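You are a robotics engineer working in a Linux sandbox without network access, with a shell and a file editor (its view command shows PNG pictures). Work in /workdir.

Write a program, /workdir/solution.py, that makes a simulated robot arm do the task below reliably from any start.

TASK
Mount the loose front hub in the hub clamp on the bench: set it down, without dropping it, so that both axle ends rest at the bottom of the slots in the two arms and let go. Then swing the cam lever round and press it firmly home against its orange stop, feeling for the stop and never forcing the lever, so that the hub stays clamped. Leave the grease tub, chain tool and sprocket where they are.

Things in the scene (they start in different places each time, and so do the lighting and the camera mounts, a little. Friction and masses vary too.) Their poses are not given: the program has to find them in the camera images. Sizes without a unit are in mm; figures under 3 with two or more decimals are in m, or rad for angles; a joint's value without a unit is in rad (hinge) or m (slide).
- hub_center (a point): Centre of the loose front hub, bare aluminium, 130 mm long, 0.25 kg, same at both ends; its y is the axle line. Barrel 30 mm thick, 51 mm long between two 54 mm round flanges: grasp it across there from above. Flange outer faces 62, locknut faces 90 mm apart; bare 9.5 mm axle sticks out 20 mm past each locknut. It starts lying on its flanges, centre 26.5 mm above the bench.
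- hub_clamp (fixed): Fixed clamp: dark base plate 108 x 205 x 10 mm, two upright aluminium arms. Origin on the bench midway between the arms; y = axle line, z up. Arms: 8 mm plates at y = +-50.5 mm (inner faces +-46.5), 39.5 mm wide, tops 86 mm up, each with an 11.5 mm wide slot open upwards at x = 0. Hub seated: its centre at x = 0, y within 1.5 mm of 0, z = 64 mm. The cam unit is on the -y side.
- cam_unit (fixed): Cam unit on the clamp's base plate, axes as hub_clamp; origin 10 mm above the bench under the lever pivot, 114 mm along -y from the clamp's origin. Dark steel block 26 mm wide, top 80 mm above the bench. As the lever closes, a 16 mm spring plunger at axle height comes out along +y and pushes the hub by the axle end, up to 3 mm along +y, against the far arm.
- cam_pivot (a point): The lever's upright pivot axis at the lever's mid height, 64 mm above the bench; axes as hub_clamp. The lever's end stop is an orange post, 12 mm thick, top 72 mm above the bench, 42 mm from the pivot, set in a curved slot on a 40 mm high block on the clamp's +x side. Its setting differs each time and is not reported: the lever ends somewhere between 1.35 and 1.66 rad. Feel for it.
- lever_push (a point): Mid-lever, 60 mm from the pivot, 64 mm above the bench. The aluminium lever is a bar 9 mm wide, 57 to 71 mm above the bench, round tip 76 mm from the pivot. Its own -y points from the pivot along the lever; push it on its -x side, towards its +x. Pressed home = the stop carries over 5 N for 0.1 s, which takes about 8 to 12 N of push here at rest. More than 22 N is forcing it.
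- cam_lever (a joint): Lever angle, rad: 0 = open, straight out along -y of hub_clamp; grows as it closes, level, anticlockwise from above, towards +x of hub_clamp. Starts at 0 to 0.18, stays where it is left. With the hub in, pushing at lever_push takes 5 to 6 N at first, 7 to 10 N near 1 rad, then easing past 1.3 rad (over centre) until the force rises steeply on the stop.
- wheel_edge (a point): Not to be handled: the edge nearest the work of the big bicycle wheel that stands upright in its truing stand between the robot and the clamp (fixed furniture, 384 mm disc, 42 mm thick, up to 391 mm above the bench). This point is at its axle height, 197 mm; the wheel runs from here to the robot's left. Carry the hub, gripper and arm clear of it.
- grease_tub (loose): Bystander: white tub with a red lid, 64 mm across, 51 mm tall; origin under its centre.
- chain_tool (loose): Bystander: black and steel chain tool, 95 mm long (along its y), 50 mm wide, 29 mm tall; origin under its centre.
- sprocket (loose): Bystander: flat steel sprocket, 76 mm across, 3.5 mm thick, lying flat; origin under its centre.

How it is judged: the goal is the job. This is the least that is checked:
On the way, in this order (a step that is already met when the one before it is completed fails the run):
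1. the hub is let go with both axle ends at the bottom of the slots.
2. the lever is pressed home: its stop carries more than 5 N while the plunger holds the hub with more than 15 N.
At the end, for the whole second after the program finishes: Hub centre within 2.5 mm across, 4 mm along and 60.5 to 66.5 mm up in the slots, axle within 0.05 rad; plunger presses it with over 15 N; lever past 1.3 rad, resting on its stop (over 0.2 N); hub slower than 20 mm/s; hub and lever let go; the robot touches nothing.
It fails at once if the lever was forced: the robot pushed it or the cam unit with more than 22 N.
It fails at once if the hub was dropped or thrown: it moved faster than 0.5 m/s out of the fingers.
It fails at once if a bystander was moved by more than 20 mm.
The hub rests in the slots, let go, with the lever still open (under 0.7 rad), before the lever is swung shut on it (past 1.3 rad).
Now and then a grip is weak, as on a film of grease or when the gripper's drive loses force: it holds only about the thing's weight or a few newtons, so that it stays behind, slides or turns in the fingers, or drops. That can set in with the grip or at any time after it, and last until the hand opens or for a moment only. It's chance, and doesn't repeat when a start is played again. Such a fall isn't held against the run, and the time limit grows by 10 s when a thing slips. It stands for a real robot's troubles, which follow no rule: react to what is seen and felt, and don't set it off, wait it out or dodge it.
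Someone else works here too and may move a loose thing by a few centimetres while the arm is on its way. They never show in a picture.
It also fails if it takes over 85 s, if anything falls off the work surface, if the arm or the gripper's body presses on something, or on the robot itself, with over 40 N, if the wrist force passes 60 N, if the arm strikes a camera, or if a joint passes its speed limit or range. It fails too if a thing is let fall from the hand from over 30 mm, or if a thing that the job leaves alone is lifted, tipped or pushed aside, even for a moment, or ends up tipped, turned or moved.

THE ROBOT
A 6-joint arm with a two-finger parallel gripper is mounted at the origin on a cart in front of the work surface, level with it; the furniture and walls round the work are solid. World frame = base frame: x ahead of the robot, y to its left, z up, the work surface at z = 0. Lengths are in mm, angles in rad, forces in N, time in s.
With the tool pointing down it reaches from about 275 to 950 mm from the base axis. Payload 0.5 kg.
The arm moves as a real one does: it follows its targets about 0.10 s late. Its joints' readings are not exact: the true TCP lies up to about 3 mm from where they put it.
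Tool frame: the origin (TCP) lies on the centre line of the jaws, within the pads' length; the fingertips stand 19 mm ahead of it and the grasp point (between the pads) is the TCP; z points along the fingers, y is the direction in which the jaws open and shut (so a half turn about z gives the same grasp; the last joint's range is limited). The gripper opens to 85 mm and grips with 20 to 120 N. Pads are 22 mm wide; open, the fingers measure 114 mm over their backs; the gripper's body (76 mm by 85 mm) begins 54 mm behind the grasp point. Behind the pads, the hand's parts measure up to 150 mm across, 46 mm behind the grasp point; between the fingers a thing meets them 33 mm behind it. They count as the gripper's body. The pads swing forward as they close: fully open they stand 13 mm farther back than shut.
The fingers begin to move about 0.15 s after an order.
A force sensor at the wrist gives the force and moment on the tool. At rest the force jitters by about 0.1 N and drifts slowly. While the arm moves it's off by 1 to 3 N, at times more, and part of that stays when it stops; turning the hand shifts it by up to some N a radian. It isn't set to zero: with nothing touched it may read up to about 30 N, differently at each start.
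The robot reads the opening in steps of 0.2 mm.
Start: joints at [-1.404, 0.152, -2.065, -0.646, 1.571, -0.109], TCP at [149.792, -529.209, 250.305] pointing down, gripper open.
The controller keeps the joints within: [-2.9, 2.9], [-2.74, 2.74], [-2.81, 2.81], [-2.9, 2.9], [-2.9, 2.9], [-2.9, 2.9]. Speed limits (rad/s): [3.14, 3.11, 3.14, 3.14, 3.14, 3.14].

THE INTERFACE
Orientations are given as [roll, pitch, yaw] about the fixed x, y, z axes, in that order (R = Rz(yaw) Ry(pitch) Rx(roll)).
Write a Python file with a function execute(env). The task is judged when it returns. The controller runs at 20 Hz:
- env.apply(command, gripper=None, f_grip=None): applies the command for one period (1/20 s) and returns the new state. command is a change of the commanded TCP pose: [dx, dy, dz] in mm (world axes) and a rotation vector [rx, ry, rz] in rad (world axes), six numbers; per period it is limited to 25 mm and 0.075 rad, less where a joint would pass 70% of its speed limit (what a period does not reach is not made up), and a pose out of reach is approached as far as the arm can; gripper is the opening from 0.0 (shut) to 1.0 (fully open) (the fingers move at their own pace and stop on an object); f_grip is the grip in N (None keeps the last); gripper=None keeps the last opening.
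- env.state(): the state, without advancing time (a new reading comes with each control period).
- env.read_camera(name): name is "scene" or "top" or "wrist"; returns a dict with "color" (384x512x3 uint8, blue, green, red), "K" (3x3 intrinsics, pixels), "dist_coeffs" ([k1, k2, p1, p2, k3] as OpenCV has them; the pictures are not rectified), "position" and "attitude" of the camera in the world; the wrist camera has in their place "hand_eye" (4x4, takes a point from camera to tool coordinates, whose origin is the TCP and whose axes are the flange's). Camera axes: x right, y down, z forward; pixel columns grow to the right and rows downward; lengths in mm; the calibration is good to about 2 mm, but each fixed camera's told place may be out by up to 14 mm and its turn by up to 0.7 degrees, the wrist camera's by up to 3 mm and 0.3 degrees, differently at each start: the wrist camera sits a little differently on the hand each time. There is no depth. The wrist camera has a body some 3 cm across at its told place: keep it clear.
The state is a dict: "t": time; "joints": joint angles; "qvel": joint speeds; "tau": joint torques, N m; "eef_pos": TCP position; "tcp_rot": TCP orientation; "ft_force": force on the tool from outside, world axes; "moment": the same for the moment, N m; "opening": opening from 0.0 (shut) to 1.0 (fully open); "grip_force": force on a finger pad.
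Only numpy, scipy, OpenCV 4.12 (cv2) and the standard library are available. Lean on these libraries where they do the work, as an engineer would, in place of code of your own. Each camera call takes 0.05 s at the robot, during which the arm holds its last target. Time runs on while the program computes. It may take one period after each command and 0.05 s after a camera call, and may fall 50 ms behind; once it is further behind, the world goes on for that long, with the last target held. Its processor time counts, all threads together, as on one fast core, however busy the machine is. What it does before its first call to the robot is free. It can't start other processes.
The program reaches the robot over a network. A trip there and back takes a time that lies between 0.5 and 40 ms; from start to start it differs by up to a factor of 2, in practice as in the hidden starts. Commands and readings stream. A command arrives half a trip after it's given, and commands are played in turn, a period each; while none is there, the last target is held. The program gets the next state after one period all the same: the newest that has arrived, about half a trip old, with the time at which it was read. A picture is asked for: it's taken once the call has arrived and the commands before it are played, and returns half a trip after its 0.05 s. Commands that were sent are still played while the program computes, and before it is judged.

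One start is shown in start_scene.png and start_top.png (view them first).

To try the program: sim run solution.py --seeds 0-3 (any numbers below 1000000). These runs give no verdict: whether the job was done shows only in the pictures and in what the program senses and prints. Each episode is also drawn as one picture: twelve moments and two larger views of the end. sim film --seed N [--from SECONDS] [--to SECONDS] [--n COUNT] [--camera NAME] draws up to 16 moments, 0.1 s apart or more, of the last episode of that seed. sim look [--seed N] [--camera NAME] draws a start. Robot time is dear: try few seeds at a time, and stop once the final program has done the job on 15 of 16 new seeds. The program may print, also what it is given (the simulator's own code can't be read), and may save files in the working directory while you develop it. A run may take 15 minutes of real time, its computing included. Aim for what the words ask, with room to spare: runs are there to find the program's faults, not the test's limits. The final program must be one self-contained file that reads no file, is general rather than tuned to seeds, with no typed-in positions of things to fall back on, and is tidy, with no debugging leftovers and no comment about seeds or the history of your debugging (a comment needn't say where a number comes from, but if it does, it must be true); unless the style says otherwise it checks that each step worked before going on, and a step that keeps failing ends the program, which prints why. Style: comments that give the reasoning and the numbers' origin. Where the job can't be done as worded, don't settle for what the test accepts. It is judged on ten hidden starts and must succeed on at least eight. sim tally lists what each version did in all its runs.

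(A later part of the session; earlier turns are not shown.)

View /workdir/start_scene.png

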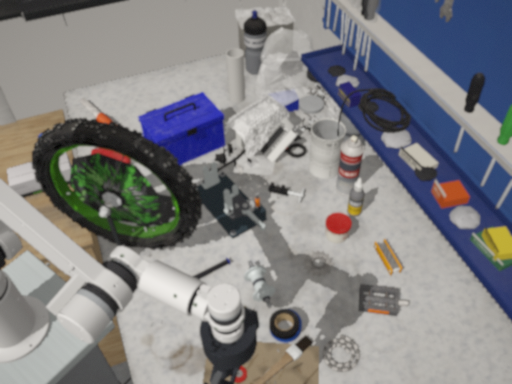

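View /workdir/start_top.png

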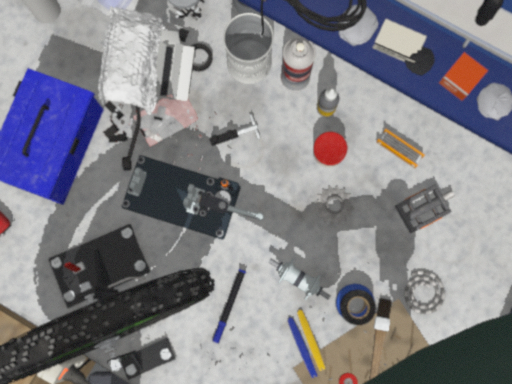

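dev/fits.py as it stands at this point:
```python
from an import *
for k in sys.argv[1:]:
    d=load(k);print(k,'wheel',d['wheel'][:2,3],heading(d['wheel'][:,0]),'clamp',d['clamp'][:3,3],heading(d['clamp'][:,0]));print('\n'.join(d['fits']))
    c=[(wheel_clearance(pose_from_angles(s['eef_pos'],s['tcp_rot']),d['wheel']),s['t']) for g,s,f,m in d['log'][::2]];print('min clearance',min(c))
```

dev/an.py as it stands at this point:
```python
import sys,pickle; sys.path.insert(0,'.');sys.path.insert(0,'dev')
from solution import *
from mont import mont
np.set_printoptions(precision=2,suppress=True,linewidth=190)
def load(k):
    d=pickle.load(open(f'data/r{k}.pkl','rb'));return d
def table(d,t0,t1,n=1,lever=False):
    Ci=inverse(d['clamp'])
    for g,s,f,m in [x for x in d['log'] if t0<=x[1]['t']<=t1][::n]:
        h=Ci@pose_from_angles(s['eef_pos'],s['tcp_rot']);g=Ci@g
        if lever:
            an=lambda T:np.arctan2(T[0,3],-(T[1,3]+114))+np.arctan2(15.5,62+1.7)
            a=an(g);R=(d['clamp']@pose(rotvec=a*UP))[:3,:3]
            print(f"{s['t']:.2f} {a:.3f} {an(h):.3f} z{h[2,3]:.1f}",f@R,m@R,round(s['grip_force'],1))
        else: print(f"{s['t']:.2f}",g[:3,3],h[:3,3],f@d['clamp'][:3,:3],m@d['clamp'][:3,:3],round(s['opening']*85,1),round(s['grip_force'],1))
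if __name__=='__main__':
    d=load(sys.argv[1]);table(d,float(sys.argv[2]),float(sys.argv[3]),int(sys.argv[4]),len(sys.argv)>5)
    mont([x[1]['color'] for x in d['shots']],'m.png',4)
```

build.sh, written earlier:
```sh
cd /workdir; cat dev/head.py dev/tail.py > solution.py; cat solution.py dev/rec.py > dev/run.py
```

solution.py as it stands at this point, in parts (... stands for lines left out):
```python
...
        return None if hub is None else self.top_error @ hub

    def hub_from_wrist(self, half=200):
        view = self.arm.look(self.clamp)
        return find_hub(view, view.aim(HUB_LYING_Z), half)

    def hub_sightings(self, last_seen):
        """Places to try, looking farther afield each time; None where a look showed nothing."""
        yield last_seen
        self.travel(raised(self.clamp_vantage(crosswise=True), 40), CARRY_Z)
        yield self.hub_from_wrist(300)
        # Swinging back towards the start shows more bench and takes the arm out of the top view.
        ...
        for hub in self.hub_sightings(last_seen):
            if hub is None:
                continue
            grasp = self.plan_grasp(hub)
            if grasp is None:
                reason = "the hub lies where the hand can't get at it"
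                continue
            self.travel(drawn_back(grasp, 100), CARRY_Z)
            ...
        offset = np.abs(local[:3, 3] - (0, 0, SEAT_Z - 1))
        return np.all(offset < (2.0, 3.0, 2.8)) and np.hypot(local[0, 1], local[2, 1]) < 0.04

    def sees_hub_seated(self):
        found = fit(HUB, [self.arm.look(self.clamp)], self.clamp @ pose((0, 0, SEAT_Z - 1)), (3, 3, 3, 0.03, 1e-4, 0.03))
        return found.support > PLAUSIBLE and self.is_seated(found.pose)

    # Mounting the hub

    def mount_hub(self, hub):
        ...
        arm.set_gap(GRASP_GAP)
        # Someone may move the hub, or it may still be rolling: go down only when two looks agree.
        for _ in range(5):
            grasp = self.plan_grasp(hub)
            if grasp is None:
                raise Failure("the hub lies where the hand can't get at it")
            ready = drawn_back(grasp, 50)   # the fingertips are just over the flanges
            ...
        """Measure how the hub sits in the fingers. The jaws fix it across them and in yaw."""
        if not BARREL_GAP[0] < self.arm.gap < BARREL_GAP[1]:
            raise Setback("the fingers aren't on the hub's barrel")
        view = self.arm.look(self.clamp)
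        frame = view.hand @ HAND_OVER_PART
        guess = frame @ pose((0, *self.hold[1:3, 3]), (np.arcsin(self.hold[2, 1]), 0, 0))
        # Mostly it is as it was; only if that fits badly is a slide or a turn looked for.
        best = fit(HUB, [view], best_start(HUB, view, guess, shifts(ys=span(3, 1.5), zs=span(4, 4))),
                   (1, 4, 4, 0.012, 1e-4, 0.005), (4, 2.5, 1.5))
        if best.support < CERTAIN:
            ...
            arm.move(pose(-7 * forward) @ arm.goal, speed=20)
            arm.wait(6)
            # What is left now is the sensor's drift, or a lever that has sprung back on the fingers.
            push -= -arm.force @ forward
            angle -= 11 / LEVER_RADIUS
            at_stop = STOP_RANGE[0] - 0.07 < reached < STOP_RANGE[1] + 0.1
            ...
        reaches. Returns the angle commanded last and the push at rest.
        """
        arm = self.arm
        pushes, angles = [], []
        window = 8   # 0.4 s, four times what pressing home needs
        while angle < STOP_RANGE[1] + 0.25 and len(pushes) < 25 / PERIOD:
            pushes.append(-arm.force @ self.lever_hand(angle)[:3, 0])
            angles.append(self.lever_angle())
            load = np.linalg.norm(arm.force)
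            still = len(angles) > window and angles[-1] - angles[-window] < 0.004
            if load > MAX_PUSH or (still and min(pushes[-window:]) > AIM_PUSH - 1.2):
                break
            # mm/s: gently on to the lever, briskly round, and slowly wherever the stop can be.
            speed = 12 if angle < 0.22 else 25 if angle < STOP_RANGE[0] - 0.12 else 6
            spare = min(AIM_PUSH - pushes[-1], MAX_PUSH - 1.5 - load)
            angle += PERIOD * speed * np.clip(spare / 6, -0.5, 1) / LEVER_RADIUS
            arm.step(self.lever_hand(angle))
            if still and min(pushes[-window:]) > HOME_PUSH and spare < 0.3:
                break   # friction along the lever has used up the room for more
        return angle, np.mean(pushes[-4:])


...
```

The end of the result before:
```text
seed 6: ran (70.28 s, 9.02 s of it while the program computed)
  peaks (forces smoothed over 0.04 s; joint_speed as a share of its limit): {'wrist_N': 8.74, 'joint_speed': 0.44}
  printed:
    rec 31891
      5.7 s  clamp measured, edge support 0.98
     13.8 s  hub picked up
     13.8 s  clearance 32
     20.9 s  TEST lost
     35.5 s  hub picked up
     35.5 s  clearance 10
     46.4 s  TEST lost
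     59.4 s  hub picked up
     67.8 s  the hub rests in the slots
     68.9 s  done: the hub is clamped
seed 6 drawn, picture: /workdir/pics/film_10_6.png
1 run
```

```bash
cd /workdir; python3 dev/fits.py 31891 | cut -c1-90; python3 dev/an.py 31891 0 0 1; python3 -c "
import sys;sys.path.insert(0,'dev')
from an import *
d=load(31891);print([(i,round(x[2]['t'],1)) for i,x in enumerate(d['shots'])]);mont([x[1]['color'] for x in d['shots'] if 19<x[2]['t']<34 or 44<x[2]['t']<58],'m.png',4)"
```

View /workdir/m.png

```text
31891 wheel [ 400.06 -211.09] 0.35527095015393423 clamp [ 566.46 -130.69    1.47] -0.38341
3.4 clamp 0.98 clampframe [2.27 0.61 1.27] [0. 1. 0.] hand [ -45.22   84.9  -135.42] [-1. 
5.7 clamp 0.98 clampframe [-0.97  0.71  1.47] [-0.  1.  0.] hand [  62.46   16.06 -119.76]
5.7 hub 0.87 clampframe [ -84.82 -268.42   25.36] [ 0.171 -0.985 -0.001] hand [ -84.82 -26
9.3 hub 0.86 clampframe [ -88.24 -261.56   24.88] [ 0.166 -0.986 -0.009] hand [  -1.53   -
10.8 hub 0.94 clampframe [ -87.98 -261.61   25.51] [ 0.164 -0.986  0.001] hand [  1.48  -0
12.2 hub 0.91 clampframe [ -87.93 -261.6    25.63] [ 0.163 -0.987 -0.002] hand [ 0.77  0.3
12.8 hub 1.00 clampframe [ -88.19 -261.86   25.53] [-0.165  0.986  0.002] hand [-0.14  0.4
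13.8 hub 1.00 clampframe [ -88.31 -261.33   45.49] [-0.166  0.986  0.003] hand [-0.11  0.4
19.4 hub 0.98 clampframe [ 104.58 -129.83   25.56] [ 0.198 -0.98  -0.001] hand [ -0.13   0
26.0 hub 0.97 clampframe [ 107.55 -135.65   25.38] [ 0.206 -0.979  0.002] hand [ 107.55 -1
31.0 hub 0.93 clampframe [ 104.6  -129.97   25.15] [ 0.196 -0.98  -0.012] hand [  -1.02   
32.4 hub 0.96 clampframe [ 104.58 -129.86   25.49] [ 0.198 -0.98  -0.004] hand [  0.53  -0
33.9 hub 0.99 clampframe [ 104.71 -129.8    25.69] [ 0.198 -0.98  -0.003] hand [ 0.4  -0.0
34.5 hub 1.00 clampframe [ 104.59 -130.01   25.55] [-0.197  0.98   0.003] hand [-0.16 -0.0
35.5 hub 1.00 clampframe [ 103.37 -129.88   44.63] [-0.197  0.98   0.005] hand [-0.12 -0.0
44.3 hub 0.97 clampframe [ -68.82 -217.4    25.52] [-0.378 -0.926  0.002] hand [  8.38  -1
52.3 hub 0.88 clampframe [ -69.34 -216.23   25.35] [-0.375 -0.927  0.005] hand [ -80.25   
54.9 hub 0.91 clampframe [ -69.28 -217.02   24.36] [-0.379 -0.925 -0.001] hand [  -0.32   
56.3 hub 0.85 clampframe [ -69.04 -217.35   24.93] [-0.377 -0.926  0.001] hand [  0.66   0
57.8 hub 1.00 clampframe [ -68.82 -217.34   25.63] [-0.378 -0.926  0.001] hand [-0.16  0.3
58.4 hub 1.00 clampframe [ -68.29 -217.49   25.46] [ 0.379  0.926 -0.   ] hand [-0.17  0.2
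59.4 hub 1.00 clampframe [ -68.49 -217.35   45.56] [0.379 0.926 0.001] hand [-0.16  0.31 -
61.6 hub 0.82 clampframe [  0.3    0.03 129.91] [ 0.  1. -0.] hand [-0.04  0.16 -1.71] [ 0
62.7 hub 0.91 clampframe [  0.08   0.11 106.39] [-0.  1.  0.] hand [-0.09  0.27 -1.54] [ 0
66.1 hub 0.88 clampframe [-0.34  0.54 62.35] [-0.     1.     0.002] hand [-0.18  0.07 -1.8
67.8 hub 0.81 clampframe [-0.53  0.47 62.25] [-0.001  1.     0.001] hand [ -0.66   1.46 -5
68.9 hub 0.75 clampframe [-0.54  0.78 62.25] [-0.001  1.     0.007] hand [ 28.42  16.9  -7
min clearance (np.float64(9.775129750600676), 42.85)
[(0, 0.1), (1, 3.4), (2, 5.7), (3, 9.3), (4, 10.8), (5, 12.2), (6, 12.8), (7, 13.8), (8, 19.4), (9, 23.0), (10, 26.0), (11, 27.5), (12, 31.0), (13, 32.4), (14, 33.9), (15, 34.5), (16, 35.5), (17, 44.3), (18, 49.2), (19, 52.3), (20, 54.9), (21, 56.3), (22, 57.8), (23, 58.4), (24, 59.4), (25, 61.6), (26, 62.7), (27, 66.1), (28, 67.8), (29, 68.9)]
```

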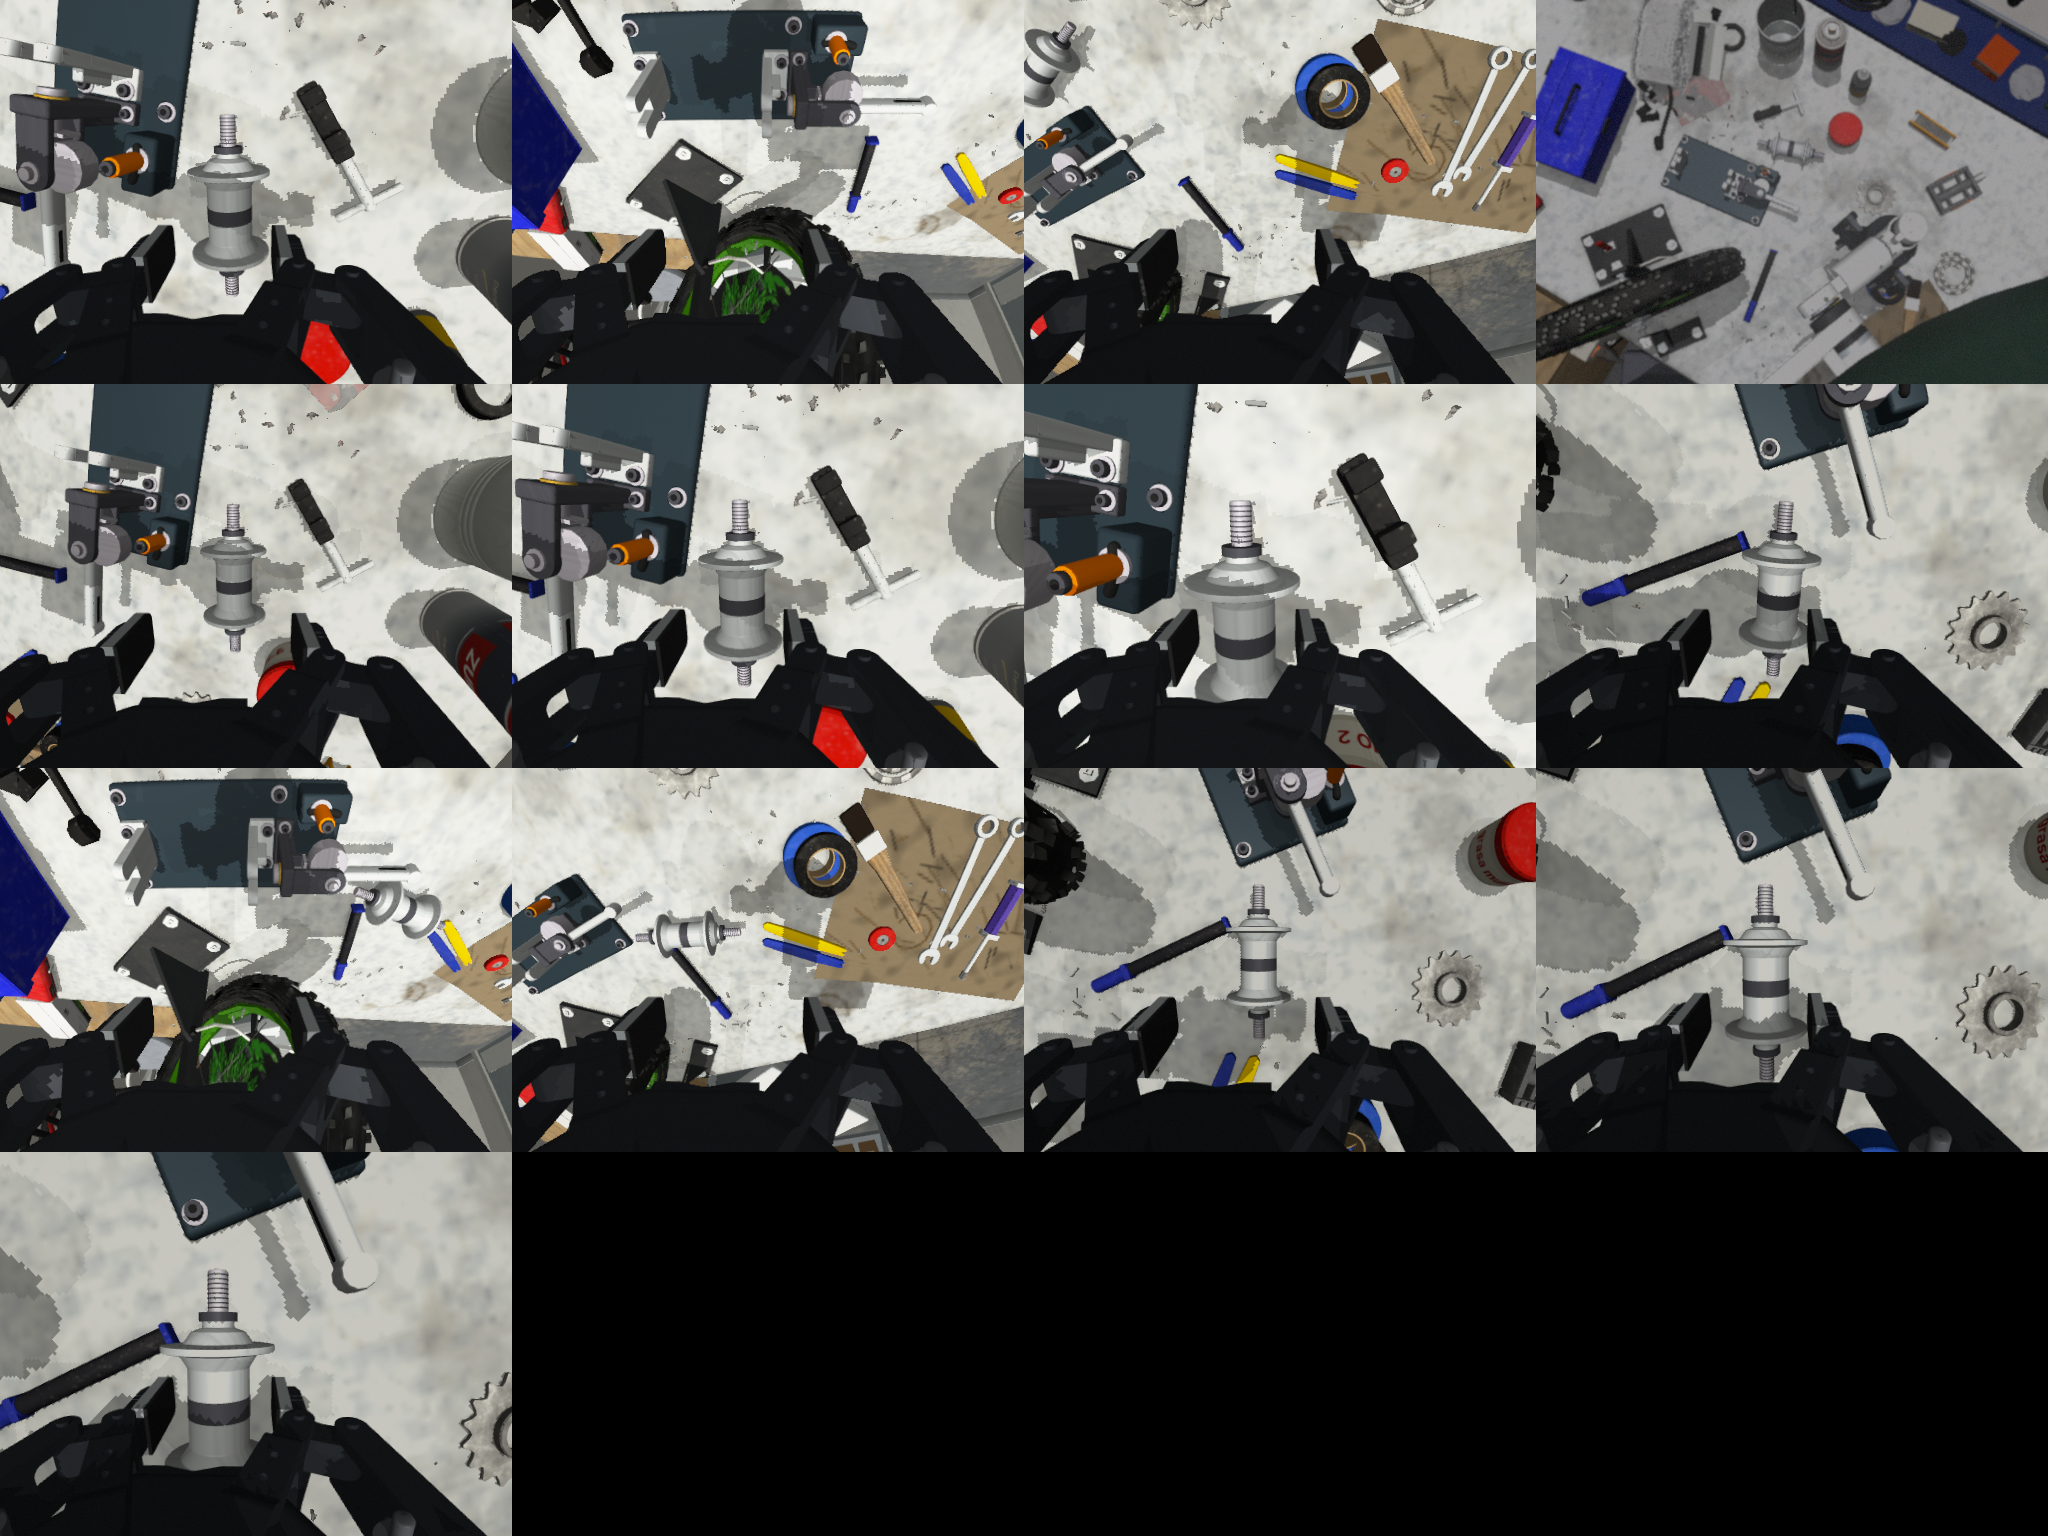

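```bash
cd /workdir; python3 - <<'E'
s=open('dev/tail.py').read()
s=s.replace('''        view = self.arm.look(self.clamp)
        return find_hub(view, view.aim(HUB_LYING_Z), half)
''','''        view = self.arm.look(self.clamp)
        in_slots = self.hub_in_slots(view)   # a slip over the clamp may have left it there
        if in_slots.support > CERTAIN:
            return in_slots.pose
        return find_hub(view, view.aim(HUB_LYING_Z), half)
''')
a=s.index("    def sees_hub_seated");b=s.index("    # Mounting the hub")
s=s[:a]+'''    def hub_in_slots(self, view):
        return fit(HUB, [view], self.clamp @ pose((0, 0, SEAT_Z - 1)), (3, 3, 3, 0.03, 1e-4, 0.03))

    def sees_hub_seated(self):
        found = self.hub_in_slots(self.arm.look(self.clamp))
        return found.support > PLAUSIBLE and self.is_seated(found.pose)

'''+s[b:]
s=s.replace('''                continue
            grasp = self.plan_grasp(hub)
''','''                continue
            if self.is_seated(hub):
                return hub
            grasp = self.plan_grasp(hub)
''')
s=s.replace("raised(self.clamp_vantage(crosswise=True), 40)","drawn_back(self.clamp_vantage(crosswise=True), 60)")
s=s.replace('''            if still and min(pushes[-window:]) > HOME_PUSH and spare < 0.3:
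                break   # friction along the lever has used up the room for more
''','')
a=s.index("            load = np.linalg.norm(arm.force)");b=s.index("            # mm/s: gently")
s=s[:a]+'''            # Friction along the lever adds to the load, and the limit applies to all of it.
            load = np.linalg.norm(arm.force)
            spares.append(min(AIM_PUSH - pushes[-1], MAX_PUSH - 1.5 - load))
            still = len(angles) > window and angles[-1] - angles[-window] < 0.004
            if load > MAX_PUSH or (still and max(spares[-window:]) < 1.2):
                break
'''+s[b:]
s=s.replace("            spare = min(AIM_PUSH - pushes[-1], MAX_PUSH - 1.5 - load)\n","").replace("np.clip(spare / 6","np.clip(spares[-1] / 6").replace("pushes, angles = [], []","pushes, spares, angles = [], [], []")
s=s.replace("push -= -arm.force @ forward","push += arm.force @ forward")
open('dev/tail.py','w').write(s)
E
sh dev/build.sh; cat solution.py
```

```text
"""Mount a bicycle hub in a clamp and press the cam lever home.

The top camera shows roughly where the clamp, the wheel and the hub are. The wrist camera
then measures the clamp and the hub by fitting their edges, and the wrist force sensor
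guides the two contacts: the axle into the slots and the lever on to its stop.

Units are mm, rad, N and s. A pose is a 4x4 matrix. The hub and the clamp both have y along
the axle and z up. Sizes are the task's unless a comment says that they were measured.
"""
from collections import deque, namedtuple
from functools import partial
from itertools import product

import cv2
import numpy as np
from numpy.lib.stride_tricks import sliding_window_view
from scipy.interpolate import make_interp_spline
from scipy.optimize import least_squares
from scipy.spatial.transform import Rotation

cv2.setNumThreads(1)  # all threads' time is charged, so more of them gain nothing

HUB_LYING_Z = 26.5
SEAT_Z = 64.0
PLATE_TOP = 10.0
PIVOT_Y = -114.0
WHEEL_RADIUS, WHEEL_HALF_WIDTH, WHEEL_AXLE_Z = 192.0, 21.0, 197.0

# Markings in the parts' own frames, measured in wrist pictures taken from several sides.
PLATE_HALF_X, PLATE_Y = 53.9, (-131.3, 72.9)
PLATE_RIM_Z = (3.6, 6.9)                       # its edges are rounded: the side's flat part
WASHERS = np.array([(-43.9, 65.35), (43.9, 65.35), (43.9, -72.9), (-43.9, -119.8)])
WASHER_RADIUS, WASHER_Z = 7.1, 11.25
BAND_HALF, BARREL_RADIUS = 5.0, 15.0           # the dark band round the middle of the hub
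NUT_Y, NUT_RADIUS = (41.1, 45.2), 9.15         # the dark locknuts
HUB_PROFILE = np.array([(0, 15), (24, 15), (28.9, 19), (29, 27), (31, 27), (31.1, 16), (38, 9),
                        (41, 7), (41.1, 9), (45, 9), (45.1, 4.75), (65, 4.75), (65.1, 0)])

# What stands on the plate, as boxes (low corner, high corner): the two arms with their feet, the
# cam unit, the stop's block and the open lever.
CLAMP_BOXES = [((-21, 46, 10), (21, 55, 86)), ((-24, 46, 10), (24, 70, 19)),
               ((-21, -55, 10), (21, -46, 86)), ((-24, -70, 10), (24, -46, 19)),
               ((-15, -128, 10), (28, -66, 83)), ((26, -131, 10), (55, -82, 73)),
               ((-8, -192, 55), (22, -114, 73))]
FINGER_OBSTACLES = CLAMP_BOXES + [((-56, -133, -5), (56, 75, PLATE_TOP + 4))]

# Levels of edge support (see fit). The real parts show 0.75 or more and clutter about 0.5 at
# best. Where the hub is expected anyway, less will do: a dark background hides some edges.
CERTAIN, TRUSTED, PLAUSIBLE = 0.75, 0.63, 0.5


class Failure(Exception):
    """A step went wrong; the message says how."""


class Setback(Failure):
    """A failure in handling the hub that a fresh attempt may overcome."""


# ------------------------------------------------------------------------------ geometry

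def pose(xyz=(0, 0, 0), rotvec=(0, 0, 0)):
    matrix = np.eye(4)
    matrix[:3, :3] = cv2.Rodrigues(np.array(rotvec, float))[0]
    matrix[:3, 3] = xyz
    return matrix


def pose_from_angles(xyz, roll_pitch_yaw):
    return pose(xyz, Rotation.from_euler("xyz", roll_pitch_yaw).as_rotvec())


def transform(matrix, points):
    return np.asarray(points, float) @ matrix[:3, :3].T + matrix[:3, 3]


def wrap(angle, period=2 * np.pi):
    return (angle + period / 2) % period - period / 2


def heading(vector):
    return np.arctan2(vector[1], vector[0])


def in_boxes(points, boxes):
    return np.any([np.all((points > low) & (points < high), axis=-1) for low, high in boxes], axis=0)


inverse = np.linalg.inv

# The hand over a part, fingers down, its jaws across the part's y and its camera on the +y side.
HAND_OVER_PART = np.array([[0, 1, 0, 0], [1, 0, 0, 0], [0, 0, -1, 0], [0, 0, 0, 1.0]])


# -------------------------------------------------------------------------------- vision

class View:
    """An undistorted picture, the pose of its camera and what is known to block the view."""

    def __init__(self, shot, hand=None, hand_eye=None, gap=0.0, clamp=None):
        self.K = np.array(shot["K"], float)
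        self.color = cv2.undistort(shot["color"], self.K, np.array(shot["dist_coeffs"], float))
        self.grey = cv2.cvtColor(self.color.astype(np.float32), cv2.COLOR_BGR2GRAY)
        self.hand, self.gap, self.clamp = hand, gap, clamp
        if hand is None:
            self.camera = pose_from_angles(shot["position"], shot["attitude"])
        else:
            self.camera = hand @ (np.array(shot["hand_eye"]) if hand_eye is None else hand_eye)

    def project(self, part, points, camera_shift=np.eye(4)):
        rays = transform(inverse(self.camera @ camera_shift) @ part, points) @ self.K.T
        return rays[..., :2] / rays[..., 2:]

    def plan(self, image, z, centre, half, step, yaw=0.0):
        """Resample an image on the level plane at height z, as a square map turned by yaw.

        Returns the map and the pose-like matrix that takes (column, row, 0) to the world.
        """
        to_world = (pose((*centre, z), (0, 0, yaw)) @ pose((-half, -half, 0))
                    @ np.diag([step, step, 1, 1.0]))
        homography = self.K @ (inverse(self.camera) @ to_world)[:3, [0, 1, 3]]
        size = int(2 * half / step) + 1
        flags = cv2.INTER_LINEAR | cv2.WARP_INVERSE_MAP
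        return cv2.warpPerspective(image, homography, (size, size), flags=flags), to_world

    def against_bench(self):
        """Log colours relative to the bench's, which cancels the light's strength and hue."""
        logs = np.log(cv2.GaussianBlur(self.color.astype(np.float32), (0, 0), 0.7) + 8)
        pixels = logs[::4, ::4].reshape(-1, 3)
        level = pixels.mean(axis=1)
        return logs - np.median(pixels[level >= np.median(level)], axis=0)   # the brighter half

    def aim(self, z):
        """Where the optical axis meets the level plane at height z."""
        origin, axis = self.camera[:3, 3], self.camera[:3, 2]
        return (origin + axis * (z - origin[2]) / axis[2])[:2]

    def blocked(self, points):
        """Which world points lie inside the clamp, the fingers, their linkage or the gripper's body."""
        inside = np.zeros(points.shape[:-1], bool)
        if self.clamp is not None:
            inside |= clamp_solid(transform(inverse(self.clamp), points))
        if self.hand is not None:
            local = transform(inverse(self.hand), points)
            local[..., 1] = np.abs(local[..., 1])
            jaw = self.gap / 2
            inside |= in_boxes(local, [((-13, jaw, -40), (13, jaw + 16, 20)), ((-18, jaw - 3, -70), (18, 76, -24)),
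                                       ((-20, -1, -90), (20, 76, -62)), ((-36, -1, -200), (36, 45, -84))])
        return inside


def search(view, image, z, centre, half, step, yaws, rate, count=1):
    """The best placings of a part on a level plane, as a list of (score, pose).

    The image is resampled as a map for each yaw; rate(map, step) scores every pixel of the
    map as the origin of a part whose axes are the map's.
    """
    apart = 30.0   # placings closer than this are the same thing
    found = []
    for yaw in yaws:
        plan, to_world = view.plan(image, z, centre, half, step, yaw)
        scores = rate(plan, step)
        for _ in range(count):
            _, score, _, pixel = cv2.minMaxLoc(scores)
            found.append((score, pose(transform(to_world, (*pixel, 0)), (0, 0, yaw))))
            cv2.circle(scores, pixel, int(apart / step), -1, -1)
    best = []
    for score, place in sorted(found, key=lambda item: -item[0]):
        if all(np.linalg.norm(place[:2, 3] - other[:2, 3]) > apart for _, other in best):
            best.append((score, place))
    return best[:count]


def patch(plan, step, x0, x1, y0, y1):
    """For every pixel of a map, the mean over a rectangle given in mm from that pixel."""
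    size = [max(1, round(length / step)) for length in (x1 - x0, y1 - y0)]
    dx, dy = ((low + high) / 2 / step + 0.5 * (n % 2 == 0)
              for low, high, n in zip((x0, y0), (x1, y1), size))
    return cv2.warpAffine(cv2.blur(plan, size), np.array([[1, 0, -dx], [0, 1, -dy]]), plan.shape[1::-1])


def spot_clamp(top):
    """Rough pose of the clamp: a dark blue-grey rectangle with an orange post at one corner."""
    blue, green, red = cv2.split(top.against_bench())
    # Red below green, blue a little above it: not black, not pure blue and not green.
    plate = ramp(green - red, 0, 0.12) * ramp(-green, 0, 0.5) * (np.abs(blue - green - 0.14) < 0.2)
    orange = cv2.dilate(ramp(red - blue, 0.2, 0.6) * ramp(green - blue, 0, 0.15), np.ones((9, 9)))
    x, (near, far) = PLATE_HALF_X, PLATE_Y
    borders = [((-x, 14 - x, near, far), (-x - 14, -x, near, far)),
               ((x - 14, x, near, far), (x, x + 14, near, far)),
               ((-x, x, near, near + 20), (-x, x, near - 14, near)),
               ((-x, x, far - 20, far), (-x, x, far, far + 14))]

    def rate(plan, step):
        plate, orange = cv2.split(plan)
        steps = [patch(plate, step, *inner) - patch(plate, step, *outer) for inner, outer in borders]
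        outline = (np.mean(steps, axis=0) + np.min(steps, axis=0) + patch(plate, step, -x, x, -40, 40)) / 3
        # The rectangle is nearly the same end for end; the post settles which end is which.
        return outline * (0.5 + 0.5 * ramp(patch(orange, step, 30, 60, -125, -90), 0, 0.2))

    image = np.dstack([plate, orange])
    _, clamp = search(top, image, PLATE_TOP, top.aim(0), 560, 4.0, np.arange(0, 2 * np.pi, 0.1), rate)[0]
    yaws = heading(clamp[:, 0]) + np.arange(-0.1, 0.11, 0.02)
    score, clamp = search(top, image, PLATE_TOP, clamp[:2, 3], 180, 2.0, yaws, rate)[0]
    if score < 0.2:
        raise Failure(f"the top camera doesn't show the clamp (match {score:.2f})")
    return pose((0, 0, -PLATE_TOP)) @ clamp


def spot_wheel(top, clamp):
    """Pose of the wheel's near edge, y along the wheel: the end of a long black bar.

    The task has the wheel between the robot and the clamp, running to the robot's left.
    """
    logs = top.against_bench()
    black = ramp(-logs.max(axis=2), 0.2, 1.0) * ramp(np.ptp(logs, axis=2), 0.35, 0.2)

    def rate(plan, step):
        inside = [patch(plan, step, -22, 22, y, y + 24) for y in (0, 70, 140, 210)]
        outside = [patch(plan, step, *box) for box in
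                   ((-44, -26, 0, 240), (26, 44, 0, 240), (-22, 22, -24, 0))]
        return (np.mean(inside, axis=0) + np.min(inside, axis=0)) / 2 - np.mean(outside, axis=0)

    yaws = heading(clamp[:3, 3]) + np.arange(-1.0, 1.0, 0.04)
    rise = 30   # the tyre's outline seen from above climbs from axle height
    score, wheel = search(top, black, WHEEL_AXLE_Z + rise, 0.7 * clamp[:2, 3], 400, 4.0, yaws, rate)[0]
    if score < 0.25:
        raise Failure(f"the top camera doesn't show the wheel (match {score:.2f})")
    return pose((0, 0, -rise)) @ wheel


def spot_hub(view, z, centre, half, count):
    """Likely places of a level hub with its axle at height z, best first: (score, pose).

    Bare aluminium looks much like the bench, but the band and both locknuts are darker than
    the metal on either side of them. On a log scale that holds in light and shadow alike.
    """
    rise = 10   # the marks' height over the axle: 15 for the band's top, 9 for the locknuts'
    step = 2.0
    y, x = np.abs(np.mgrid[-54:55:step, -18:19:step])
    pattern = (y < BAND_HALF) * (x < BARREL_RADIUS) + (np.abs(y - 43) < 2) * (x < NUT_RADIUS)
    pattern = cv2.GaussianBlur(pattern.astype(np.float32), (0, 0), 0.8)

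    def rate(plan, step):
        level, tint = cv2.split(plan)
        marks = np.minimum(cv2.morphologyEx(level, cv2.MORPH_BLACKHAT, np.ones((7, 7))), 0.8)
        padded = np.pad(marks, [(n // 2, n // 2) for n in pattern.shape])
        score = np.maximum(cv2.matchTemplate(padded, pattern, cv2.TM_CCOEFF_NORMED), 0) ** 2
        # A pen alone correlates well with the pattern, so each mark must show by itself.
        score *= ramp(patch(marks, step, -12, 12, -3, 3), 0, 0.4)
        for end in (-1, 1):
            nut, cone = (patch(level, step, -7, 7, end * y - 2, end * y + 2) for y in (43, 35))
            score *= np.sqrt(ramp(cone - nut, 0, 0.35))
        return score * ramp(patch(tint, step, -10, 10, -44, 44), 0.35, 0.15)

    logs = view.against_bench()
    image = np.dstack([logs.mean(axis=2), np.ptp(logs, axis=2)])
    found = search(view, image, z + rise, centre, half, step, np.arange(0, np.pi, 0.09), rate, count)
    return [(score, pose((0, 0, -rise)) @ place) for score, place in found]


def ramp(values, zero, one):
    return np.clip((values - zero) / (one - zero), 0, 1)


def sample(image, pixels):
    grid = np.asarray(pixels, np.float32).reshape(len(pixels), -1, 2)
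    values = cv2.remap(image, grid, None, cv2.INTER_LINEAR, borderMode=cv2.BORDER_REPLICATE)
    return values.reshape(np.shape(pixels)[:-1])


# An edge model gives rows of: point, direction of the edge, direction of its lighter side, and
# 1 if that side is always the lighter one or 0 if it depends on the light and the background.

def line_edge(start, end, lighter, signed=1, spacing=4.0):
    start, end = np.array(start, float), np.array(end, float)
    length = np.linalg.norm(end - start)
    points = np.linspace(start, end, max(2, round(length / spacing)))
    return np.c_[points, np.tile(np.r_[(end - start) / length, lighter, signed], (len(points), 1))]


def clamp_edges(eye):
    """The outline of the dark plate and the rims of the bright washers on it."""
    edges = []
    for side, end_y in zip((-1, 1), PLATE_Y):
        # A side face turned towards the camera is dark too, so the outline is its lower edge.
        x = side * PLATE_HALF_X
        z = PLATE_RIM_Z[int(side * (eye[0] - x) < 0)]
        edges.append(line_edge((x, PLATE_Y[0] + 6, z), (x, PLATE_Y[1] - 6, z), (side, 0, 0)))
        z = PLATE_RIM_Z[int(side * (eye[1] - end_y) < 0)]
        edges.append(line_edge((-37, end_y, z), (37, end_y, z), (0, side, 0), spacing=2.5))
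    angle = np.linspace(0, 2 * np.pi, 24, endpoint=False)
    out = np.c_[np.cos(angle), np.sin(angle), 0 * angle]
    for x, y in WASHERS:
        rim = np.c_[(x, y, WASHER_Z) + WASHER_RADIUS * out, np.cross((0, 0, 1), out), -out, np.ones(24)]
        sight = (eye - (x, y, WASHER_Z)) / (eye[2] - WASHER_Z)
        edges.append(rim[out @ sight > -0.25])   # the bolt's head hides the far side
    return np.vstack(edges)


def clamp_solid(points):
    return in_boxes(points, CLAMP_BOXES)


def hub_edges(eye):
    """The rims of the band, locknuts and flanges, and the sides of the round parts."""
    facing = np.arctan2(eye[0], eye[2])

    def radial(angles):
        return np.c_[np.sin(facing + angles), 0 * angles, np.cos(facing + angles)]

    def rim(y, radius, angles, lighter, signed=1):
        out = radial(angles)
        return np.c_[radius * out + (0, y, 0), np.cross(out, (0, 1, 0)),
                     np.tile((0, lighter, 0, signed), (len(out), 1))]

    def sides(y0, y1, radius, signed, spacing):
        tangent = np.arccos(radius / np.hypot(eye[0], eye[2]))
        return [line_edge(radius * out + (0, y0, 0), radius * out + (0, y1, 0), out, signed, spacing)
< truncated lines 320-818 >
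...          if hub is None:
                continue
            if self.is_seated(hub):
                return hub
            grasp = self.plan_grasp(hub)
            if grasp is None:
                reason = "the hub lies where the hand can't get at it"
                continue
            self.travel(drawn_back(grasp, 100), CARRY_Z)
            hub = self.hub_from_wrist()
            if hub is not None:
                return hub
        raise Failure(reason)

    def is_seated(self, hub):
        # Seated, the hub measures 1 to 2 mm under its nominal height in the clamp's fitted frame.
        local = inverse(self.clamp) @ hub
        offset = np.abs(local[:3, 3] - (0, 0, SEAT_Z - 1))
        return np.all(offset < (2.0, 3.0, 2.8)) and np.hypot(local[0, 1], local[2, 1]) < 0.04

    def hub_in_slots(self, view):
        return fit(HUB, [view], self.clamp @ pose((0, 0, SEAT_Z - 1)), (3, 3, 3, 0.03, 1e-4, 0.03))

    def sees_hub_seated(self):
        found = self.hub_in_slots(self.arm.look(self.clamp))
        return found.support > PLAUSIBLE and self.is_seated(found.pose)

    # Mounting the hub

    def mount_hub(self, hub):
        for _ in range(ATTEMPTS):
            try:
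                hub = self.locate_hub(hub)
                if not self.is_seated(hub):
                    self.pick(hub)
                    hub = None   # a fall from here on can end anywhere
                    self.carry()
                    self.seat()
                    self.let_go()
                    if not self.sees_hub_seated():
                        raise Setback("the hub isn't at the bottom of the slots after letting go")
                self.say("the hub rests in the slots")
                return
            except Setback as setback:
                self.say(f"{setback}; starting over")
                hub = self.empty_hand(hub)
        raise Failure(f"the hub isn't in the slots after {ATTEMPTS} attempts")

    def plan_grasp(self, hub):
        """The most upright grasp of the barrel that keeps clear of wheel, clamp and bench."""
        jaw = GRASP_GAP / 2
        fingers = np.array(list(product((-11, 11), (-jaw - 9, -jaw, jaw, jaw + 9), (18, 0, -20))), float)
        axle = hub[:3, 1]
        hub = pose_from_angles(hub[:3, 3], (np.arcsin(axle[2]), 0, heading(axle) - np.pi / 2))
        to_clamp = inverse(self.clamp)
        options = []
        for end, roll, pitch, short in product((0, np.pi), span(0.6, 0.15), span(0.2, 0.2), (1, 5, 9)):
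            grasp = (hub @ pose(rotvec=end * UP) @ pose(rotvec=(0, roll, 0)) @ pose(rotvec=(pitch, 0, 0))
                     @ pose((0, 0, short)) @ HAND_OVER_PART)
            tips = transform(to_clamp @ grasp, fingers)
            twist = to_polar(grasp)[3]   # kept well inside the last joint's range
            if tips[:, 2].min() > 4 and -1.2 < twist < 2.3 and not in_boxes(tips, FINGER_OBSTACLES).any():
                lean = np.arccos(np.clip(-grasp[2, 2], -1, 1))
                options.append((lean + abs(pitch) + 0.02 * short + 0.05 * abs(twist - 1.3), grasp))
        best, most = None, 0.0
        for _, grasp in sorted(options, key=lambda option: option[0]):
            clearance = wheel_clearance(grasp, self.wheel)
            if clearance > 25:
                return grasp
            if clearance > most:
                best, most = grasp, clearance
        return best

    def pick(self, hub):
        """Grasp the hub and test the grip with a short lift."""
        arm = self.arm
        arm.set_gap(GRASP_GAP)
        # Someone may move the hub, or it may still be rolling: go down only when two looks agree.
        for _ in range(5):
            grasp = self.plan_grasp(hub)
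            if grasp is None:
                raise Failure("the hub lies where the hand can't get at it")
            ready = drawn_back(grasp, 50)   # the fingertips are just over the flanges
            self.travel(ready, ready[2, 3])
            arm.tare()
            found = fit(HUB, [arm.look(self.clamp)], hub, (4, 4, 3, 0.03, 1e-4, 0.05))
            before, hub = hub, found.pose if found.support > TRUSTED else self.hub_from_wrist()
            if hub is None:
                raise Setback("the hub is no longer where it was")
            if distance(before, hub) < 4:
                break
        else:
            raise Setback("the hub doesn't lie still")
        grasp[:3, 3] += (hub - before)[:3, 3]
        self.move(grasp, speed=70)
        found = fit(HUB, [arm.look(self.clamp)], hub, (4, 4, 3, 0.03, 1e-4, 0.05))
        if found.support < PLAUSIBLE or distance(hub, found.pose) > 7:
            raise Setback("the hub isn't between the fingers")
        arm.set_gap(0, GRIP)
        arm.await_fingers()
        self.grasp = grasp
        # The hub is the same end for end and all round: name its axes after the hand's.
        frame = arm.hand @ HAND_OVER_PART
        seen = inverse(frame) @ found.pose
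        self.hold = pose((0, *seen[1:3, 3]), (np.arcsin(seen[2, 1]) * np.sign(seen[1, 1]), 0, 0))
        self.picked_from = frame @ self.hold
        self.measure_hold()
        first = self.hold
        self.move(raised(grasp, 20), speed=100)
        self.measure_hold()
        if distance(first, self.hold) > 2.5 or arm.state["grip_force"] < GRIP / 2:
            raise Setback("the grip is weak")
        self.say("hub picked up")

    def measure_hold(self):
        """Measure how the hub sits in the fingers. The jaws fix it across them and in yaw."""
        if not BARREL_GAP[0] < self.arm.gap < BARREL_GAP[1]:
            raise Setback("the fingers aren't on the hub's barrel")
        view = self.arm.look(self.clamp)
        frame = view.hand @ HAND_OVER_PART
        guess = frame @ pose((0, *self.hold[1:3, 3]), (np.arcsin(self.hold[2, 1]), 0, 0))
        # Mostly it is as it was; only if that fits badly is a slide or a turn looked for.
        best = fit(HUB, [view], best_start(HUB, view, guess, shifts(ys=span(3, 1.5), zs=span(4, 4))),
                   (1, 4, 4, 0.012, 1e-4, 0.005), (4, 2.5, 1.5))
        if best.support < CERTAIN:
            starts = shifts(ys=span(15, 1.5), zs=span(20, 4), pitches=span(0.6, 0.15))
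            slid = fit(HUB, [view], best_start(HUB, view, guess, starts), (1, 4, 4, 0.1, 1e-4, 0.005), (4, 2.5, 1.5))
            best = slid if slid.support > best.support + 0.05 else best
        if best.support < PLAUSIBLE:
            self.hold = None
            raise Setback("the hub can't be made out in the fingers")
        self.hold = inverse(frame) @ best.pose
        # Beyond this it is near the pads' tips, or the hand would have to lean into the clamp.
        if self.hold[2, 3] < -15 or abs(self.hold[1, 3]) > 10 or abs(self.hold[2, 1]) > 0.33:
            raise Setback("the hub has slid or turned in the fingers")

    def hand_for(self, place):
        """The hand pose that has the held hub level, centred on a place in the clamp's frame."""
        return self.over_clamp(place) @ inverse(self.hold) @ HAND_OVER_PART

    def carry(self):
        goal = self.hand_for((0, 0, CARRY_Z))
        self.travel(goal, goal[2, 3])
        self.measure_hold()

    def seat(self):
        """Lower the axle into the slots until it rests on their bottoms."""
        arm = self.arm
        along = 0.0
        for _ in range(3):
            self.move(self.hand_for((0, along, HOVER_Z)), speed=120)
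            arm.tare(empty=False)
            self.measure_hold()
            self.lower(np.array([0, along, HOVER_Z]))
            moment = arm.moment @ self.clamp[:3, 0]
            # The camera has the last word: a hub that slid in the fingers isn't where the hand says.
            self.measure_hold()
            if self.is_seated(arm.hand @ HAND_OVER_PART @ self.hold):
                return
            # A locknut on an arm's top holds up that end, which the moment about x shows.
            along -= 1.2 * np.sign(moment)
            self.say("the hub stopped short of the slots' bottoms; lifting it to try again")
            self.move(raised(arm.goal, max(HOVER_Z - arm.goal[2, 3], 5)), speed=60)
        raise Setback("the axle won't go into the slots")

    def lower(self, place):
        """Go down until the clamp bears the hub, giving way to side forces from the slots."""
        arm = self.arm
        axes = self.clamp[:3, :3]
        borne = 0
        for _ in range(int(7 / PERIOD)):
            force = arm.force @ axes
            side = force[:2] - np.clip(force[:2], -2, 2)   # under 2 N may be the sensor's error
            # The arm is stiff downwards, some 10 N/mm, so the last part is taken slowly.
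            speed = 20 if place[2] > SEAT_Z + 3 else 5
            place[2] -= PERIOD * speed * np.clip(1 - force[2] / 6, -0.3, 1)
            place[:2] += PERIOD * np.clip(0.7 * side, -5, 5)
            # Joint friction bends the path; once under way, steer that out while nothing touches.
            drift = (arm.goal - arm.hand)[:2, 3] * (not side.any() and place[2] < HOVER_Z - 5)
            arm.step(self.hand_for(place), trim=np.r_[0.12 * drift, np.zeros(4)])
            if self.dropped():
                raise Setback("the hub slipped out of the fingers")
            # A slanting force comes from a slope that still leads down.
            borne = borne + 1 if force[2] > max(4, 2 * np.linalg.norm(force[:2])) else 0
            if borne >= 5 or place[2] < SEAT_Z - 5:
                return

    def let_go(self):
        arm = self.arm
        arm.set_gap(GRASP_GAP)
        arm.await_fingers()
        self.grasp = None
        arm.tare()
        self.move(drawn_back(arm.goal, 50), speed=150)

    def put_back(self):
        """Set a badly held hub down where it came from, feeling for the touch."""
        arm = self.arm
        goal = self.grasp
        spare = 45   # how much lower than at the grasp it may hang, if that can't be seen
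        if self.hold is not None:
            # Turn the hand so that the hub lands level, if the wheel leaves room for that.
            level = self.picked_from @ inverse(self.hold) @ HAND_OVER_PART
            if wheel_clearance(level, self.wheel) > 10:
                goal, spare = level, 6
        if np.linalg.norm((arm.goal - goal)[:2, 3]) > 30:
            self.travel(raised(goal, 50), CARRY_Z + spare)
        self.move(raised(goal, spare), speed=80)
        borne = 0
        while borne < 4 and arm.goal[2, 3] > self.grasp[2, 3] - 2 and not self.dropped():
            arm.step(raised(arm.goal, -PERIOD * 12 * np.clip(1 - arm.force[2] / 8, -0.3, 1)))
            borne = borne + 1 if arm.force[2] > 6 else 0

    def empty_hand(self, hub):
        """After a setback, get the hand empty and clear. Returns where the hub may be."""
        arm = self.arm
        if self.grasp is not None and not self.dropped():
            try:
                self.put_back()
                hub = self.picked_from
            except Setback:
                if not self.dropped():   # never open the hand in mid air
                    raise
        self.grasp = None
        arm.wait(4)
        arm.set_gap(GRASP_GAP)
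        arm.await_fingers()
        arm.move(drawn_back(arm.goal, 60), speed=150)
        arm.settle()
        arm.tare()
        seen = self.hub_from_wrist()
        return hub if seen is None else seen

    # Closing the lever

    def lever_hand(self, angle):
        """The hand with the side of its shut fingers on a lever that stands at this angle.

        It leans outwards along the lever, which keeps the arm off the wheel and leaves the
        pushing face upright.
        """
        return (self.clamp @ pose((0, PIVOT_Y, SEAT_Z), angle * UP) @ pose((-LEVER_STANDOFF, -LEVER_RADIUS, 0))
                @ pose(rotvec=(LEVER_LEAN, 0, 0)) @ pose((0, 0, 3), (np.pi, 0, 0)))

    def lever_angle(self):
        """The angle of a lever that the fingers touch, from where the hand actually is."""
        now, at_zero = (transform(inverse(self.clamp), hand[:3, 3]) - (0, PIVOT_Y, 0)
                        for hand in (self.arm.hand, self.lever_hand(0)))
        return wrap(heading(now) - heading(at_zero))

    def close_lever(self):
        arm = self.arm
        angle = -0.15   # 9 mm short of a fully open lever
        arm.set_gap(0, 60)
        self.travel(raised(self.lever_hand(angle), 45), CARRY_Z)
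        self.move(self.lever_hand(angle), speed=60)
        for _ in range(3):
            arm.tare()
            angle, push = self.push_lever(angle)
            reached = self.lever_angle()
            # Unload straight back and slowly: turning the hand while it presses raises the force.
            forward = self.lever_hand(angle)[:3, 0]
            arm.move(pose(-4 * forward) @ arm.goal, speed=8)
            arm.move(pose(-7 * forward) @ arm.goal, speed=20)
            arm.wait(6)
            # What is left now is the sensor's drift, or a lever that has sprung back on the fingers.
            push += arm.force @ forward
            angle -= 11 / LEVER_RADIUS
            at_stop = STOP_RANGE[0] - 0.07 < reached < STOP_RANGE[1] + 0.1
            if at_stop and push > HOME_PUSH:
                self.say(f"lever pressed home at {reached:.2f} rad with {push:.1f} N")
                return
            self.say(f"lever at {reached:.2f} rad with {push:.1f} N: not home")
            self.move(self.lever_hand(angle), speed=20)
        self.move(raised(arm.goal, 80))
        raise Failure("the lever won't go home")

    def push_lever(self, angle):
        """Swing the lever until it stands still under the aimed-for push.

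        The hand slows as the push nears that force, which the cam alone (10 N at most) never
        reaches. Returns the angle commanded last and the push at rest.
        """
        arm = self.arm
        pushes, spares, angles = [], [], []
        window = 8   # 0.4 s, four times what pressing home needs
        while angle < STOP_RANGE[1] + 0.25 and len(pushes) < 25 / PERIOD:
            pushes.append(-arm.force @ self.lever_hand(angle)[:3, 0])
            angles.append(self.lever_angle())
            # Friction along the lever adds to the load, and the limit applies to all of it.
            load = np.linalg.norm(arm.force)
            spares.append(min(AIM_PUSH - pushes[-1], MAX_PUSH - 1.5 - load))
            still = len(angles) > window and angles[-1] - angles[-window] < 0.004
            if load > MAX_PUSH or (still and max(spares[-window:]) < 1.2):
                break
            # mm/s: gently on to the lever, briskly round, and slowly wherever the stop can be.
            speed = 12 if angle < 0.22 else 25 if angle < STOP_RANGE[0] - 0.12 else 6
            angle += PERIOD * speed * np.clip(spares[-1] / 6, -0.5, 1) / LEVER_RADIUS
            arm.step(self.lever_hand(angle))
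        return angle, np.mean(pushes[-4:])


def execute(env):
    job = Job(env)
    try:
        job.run()
    except Failure as failure:
        job.say(f"stopped: {failure}")
```

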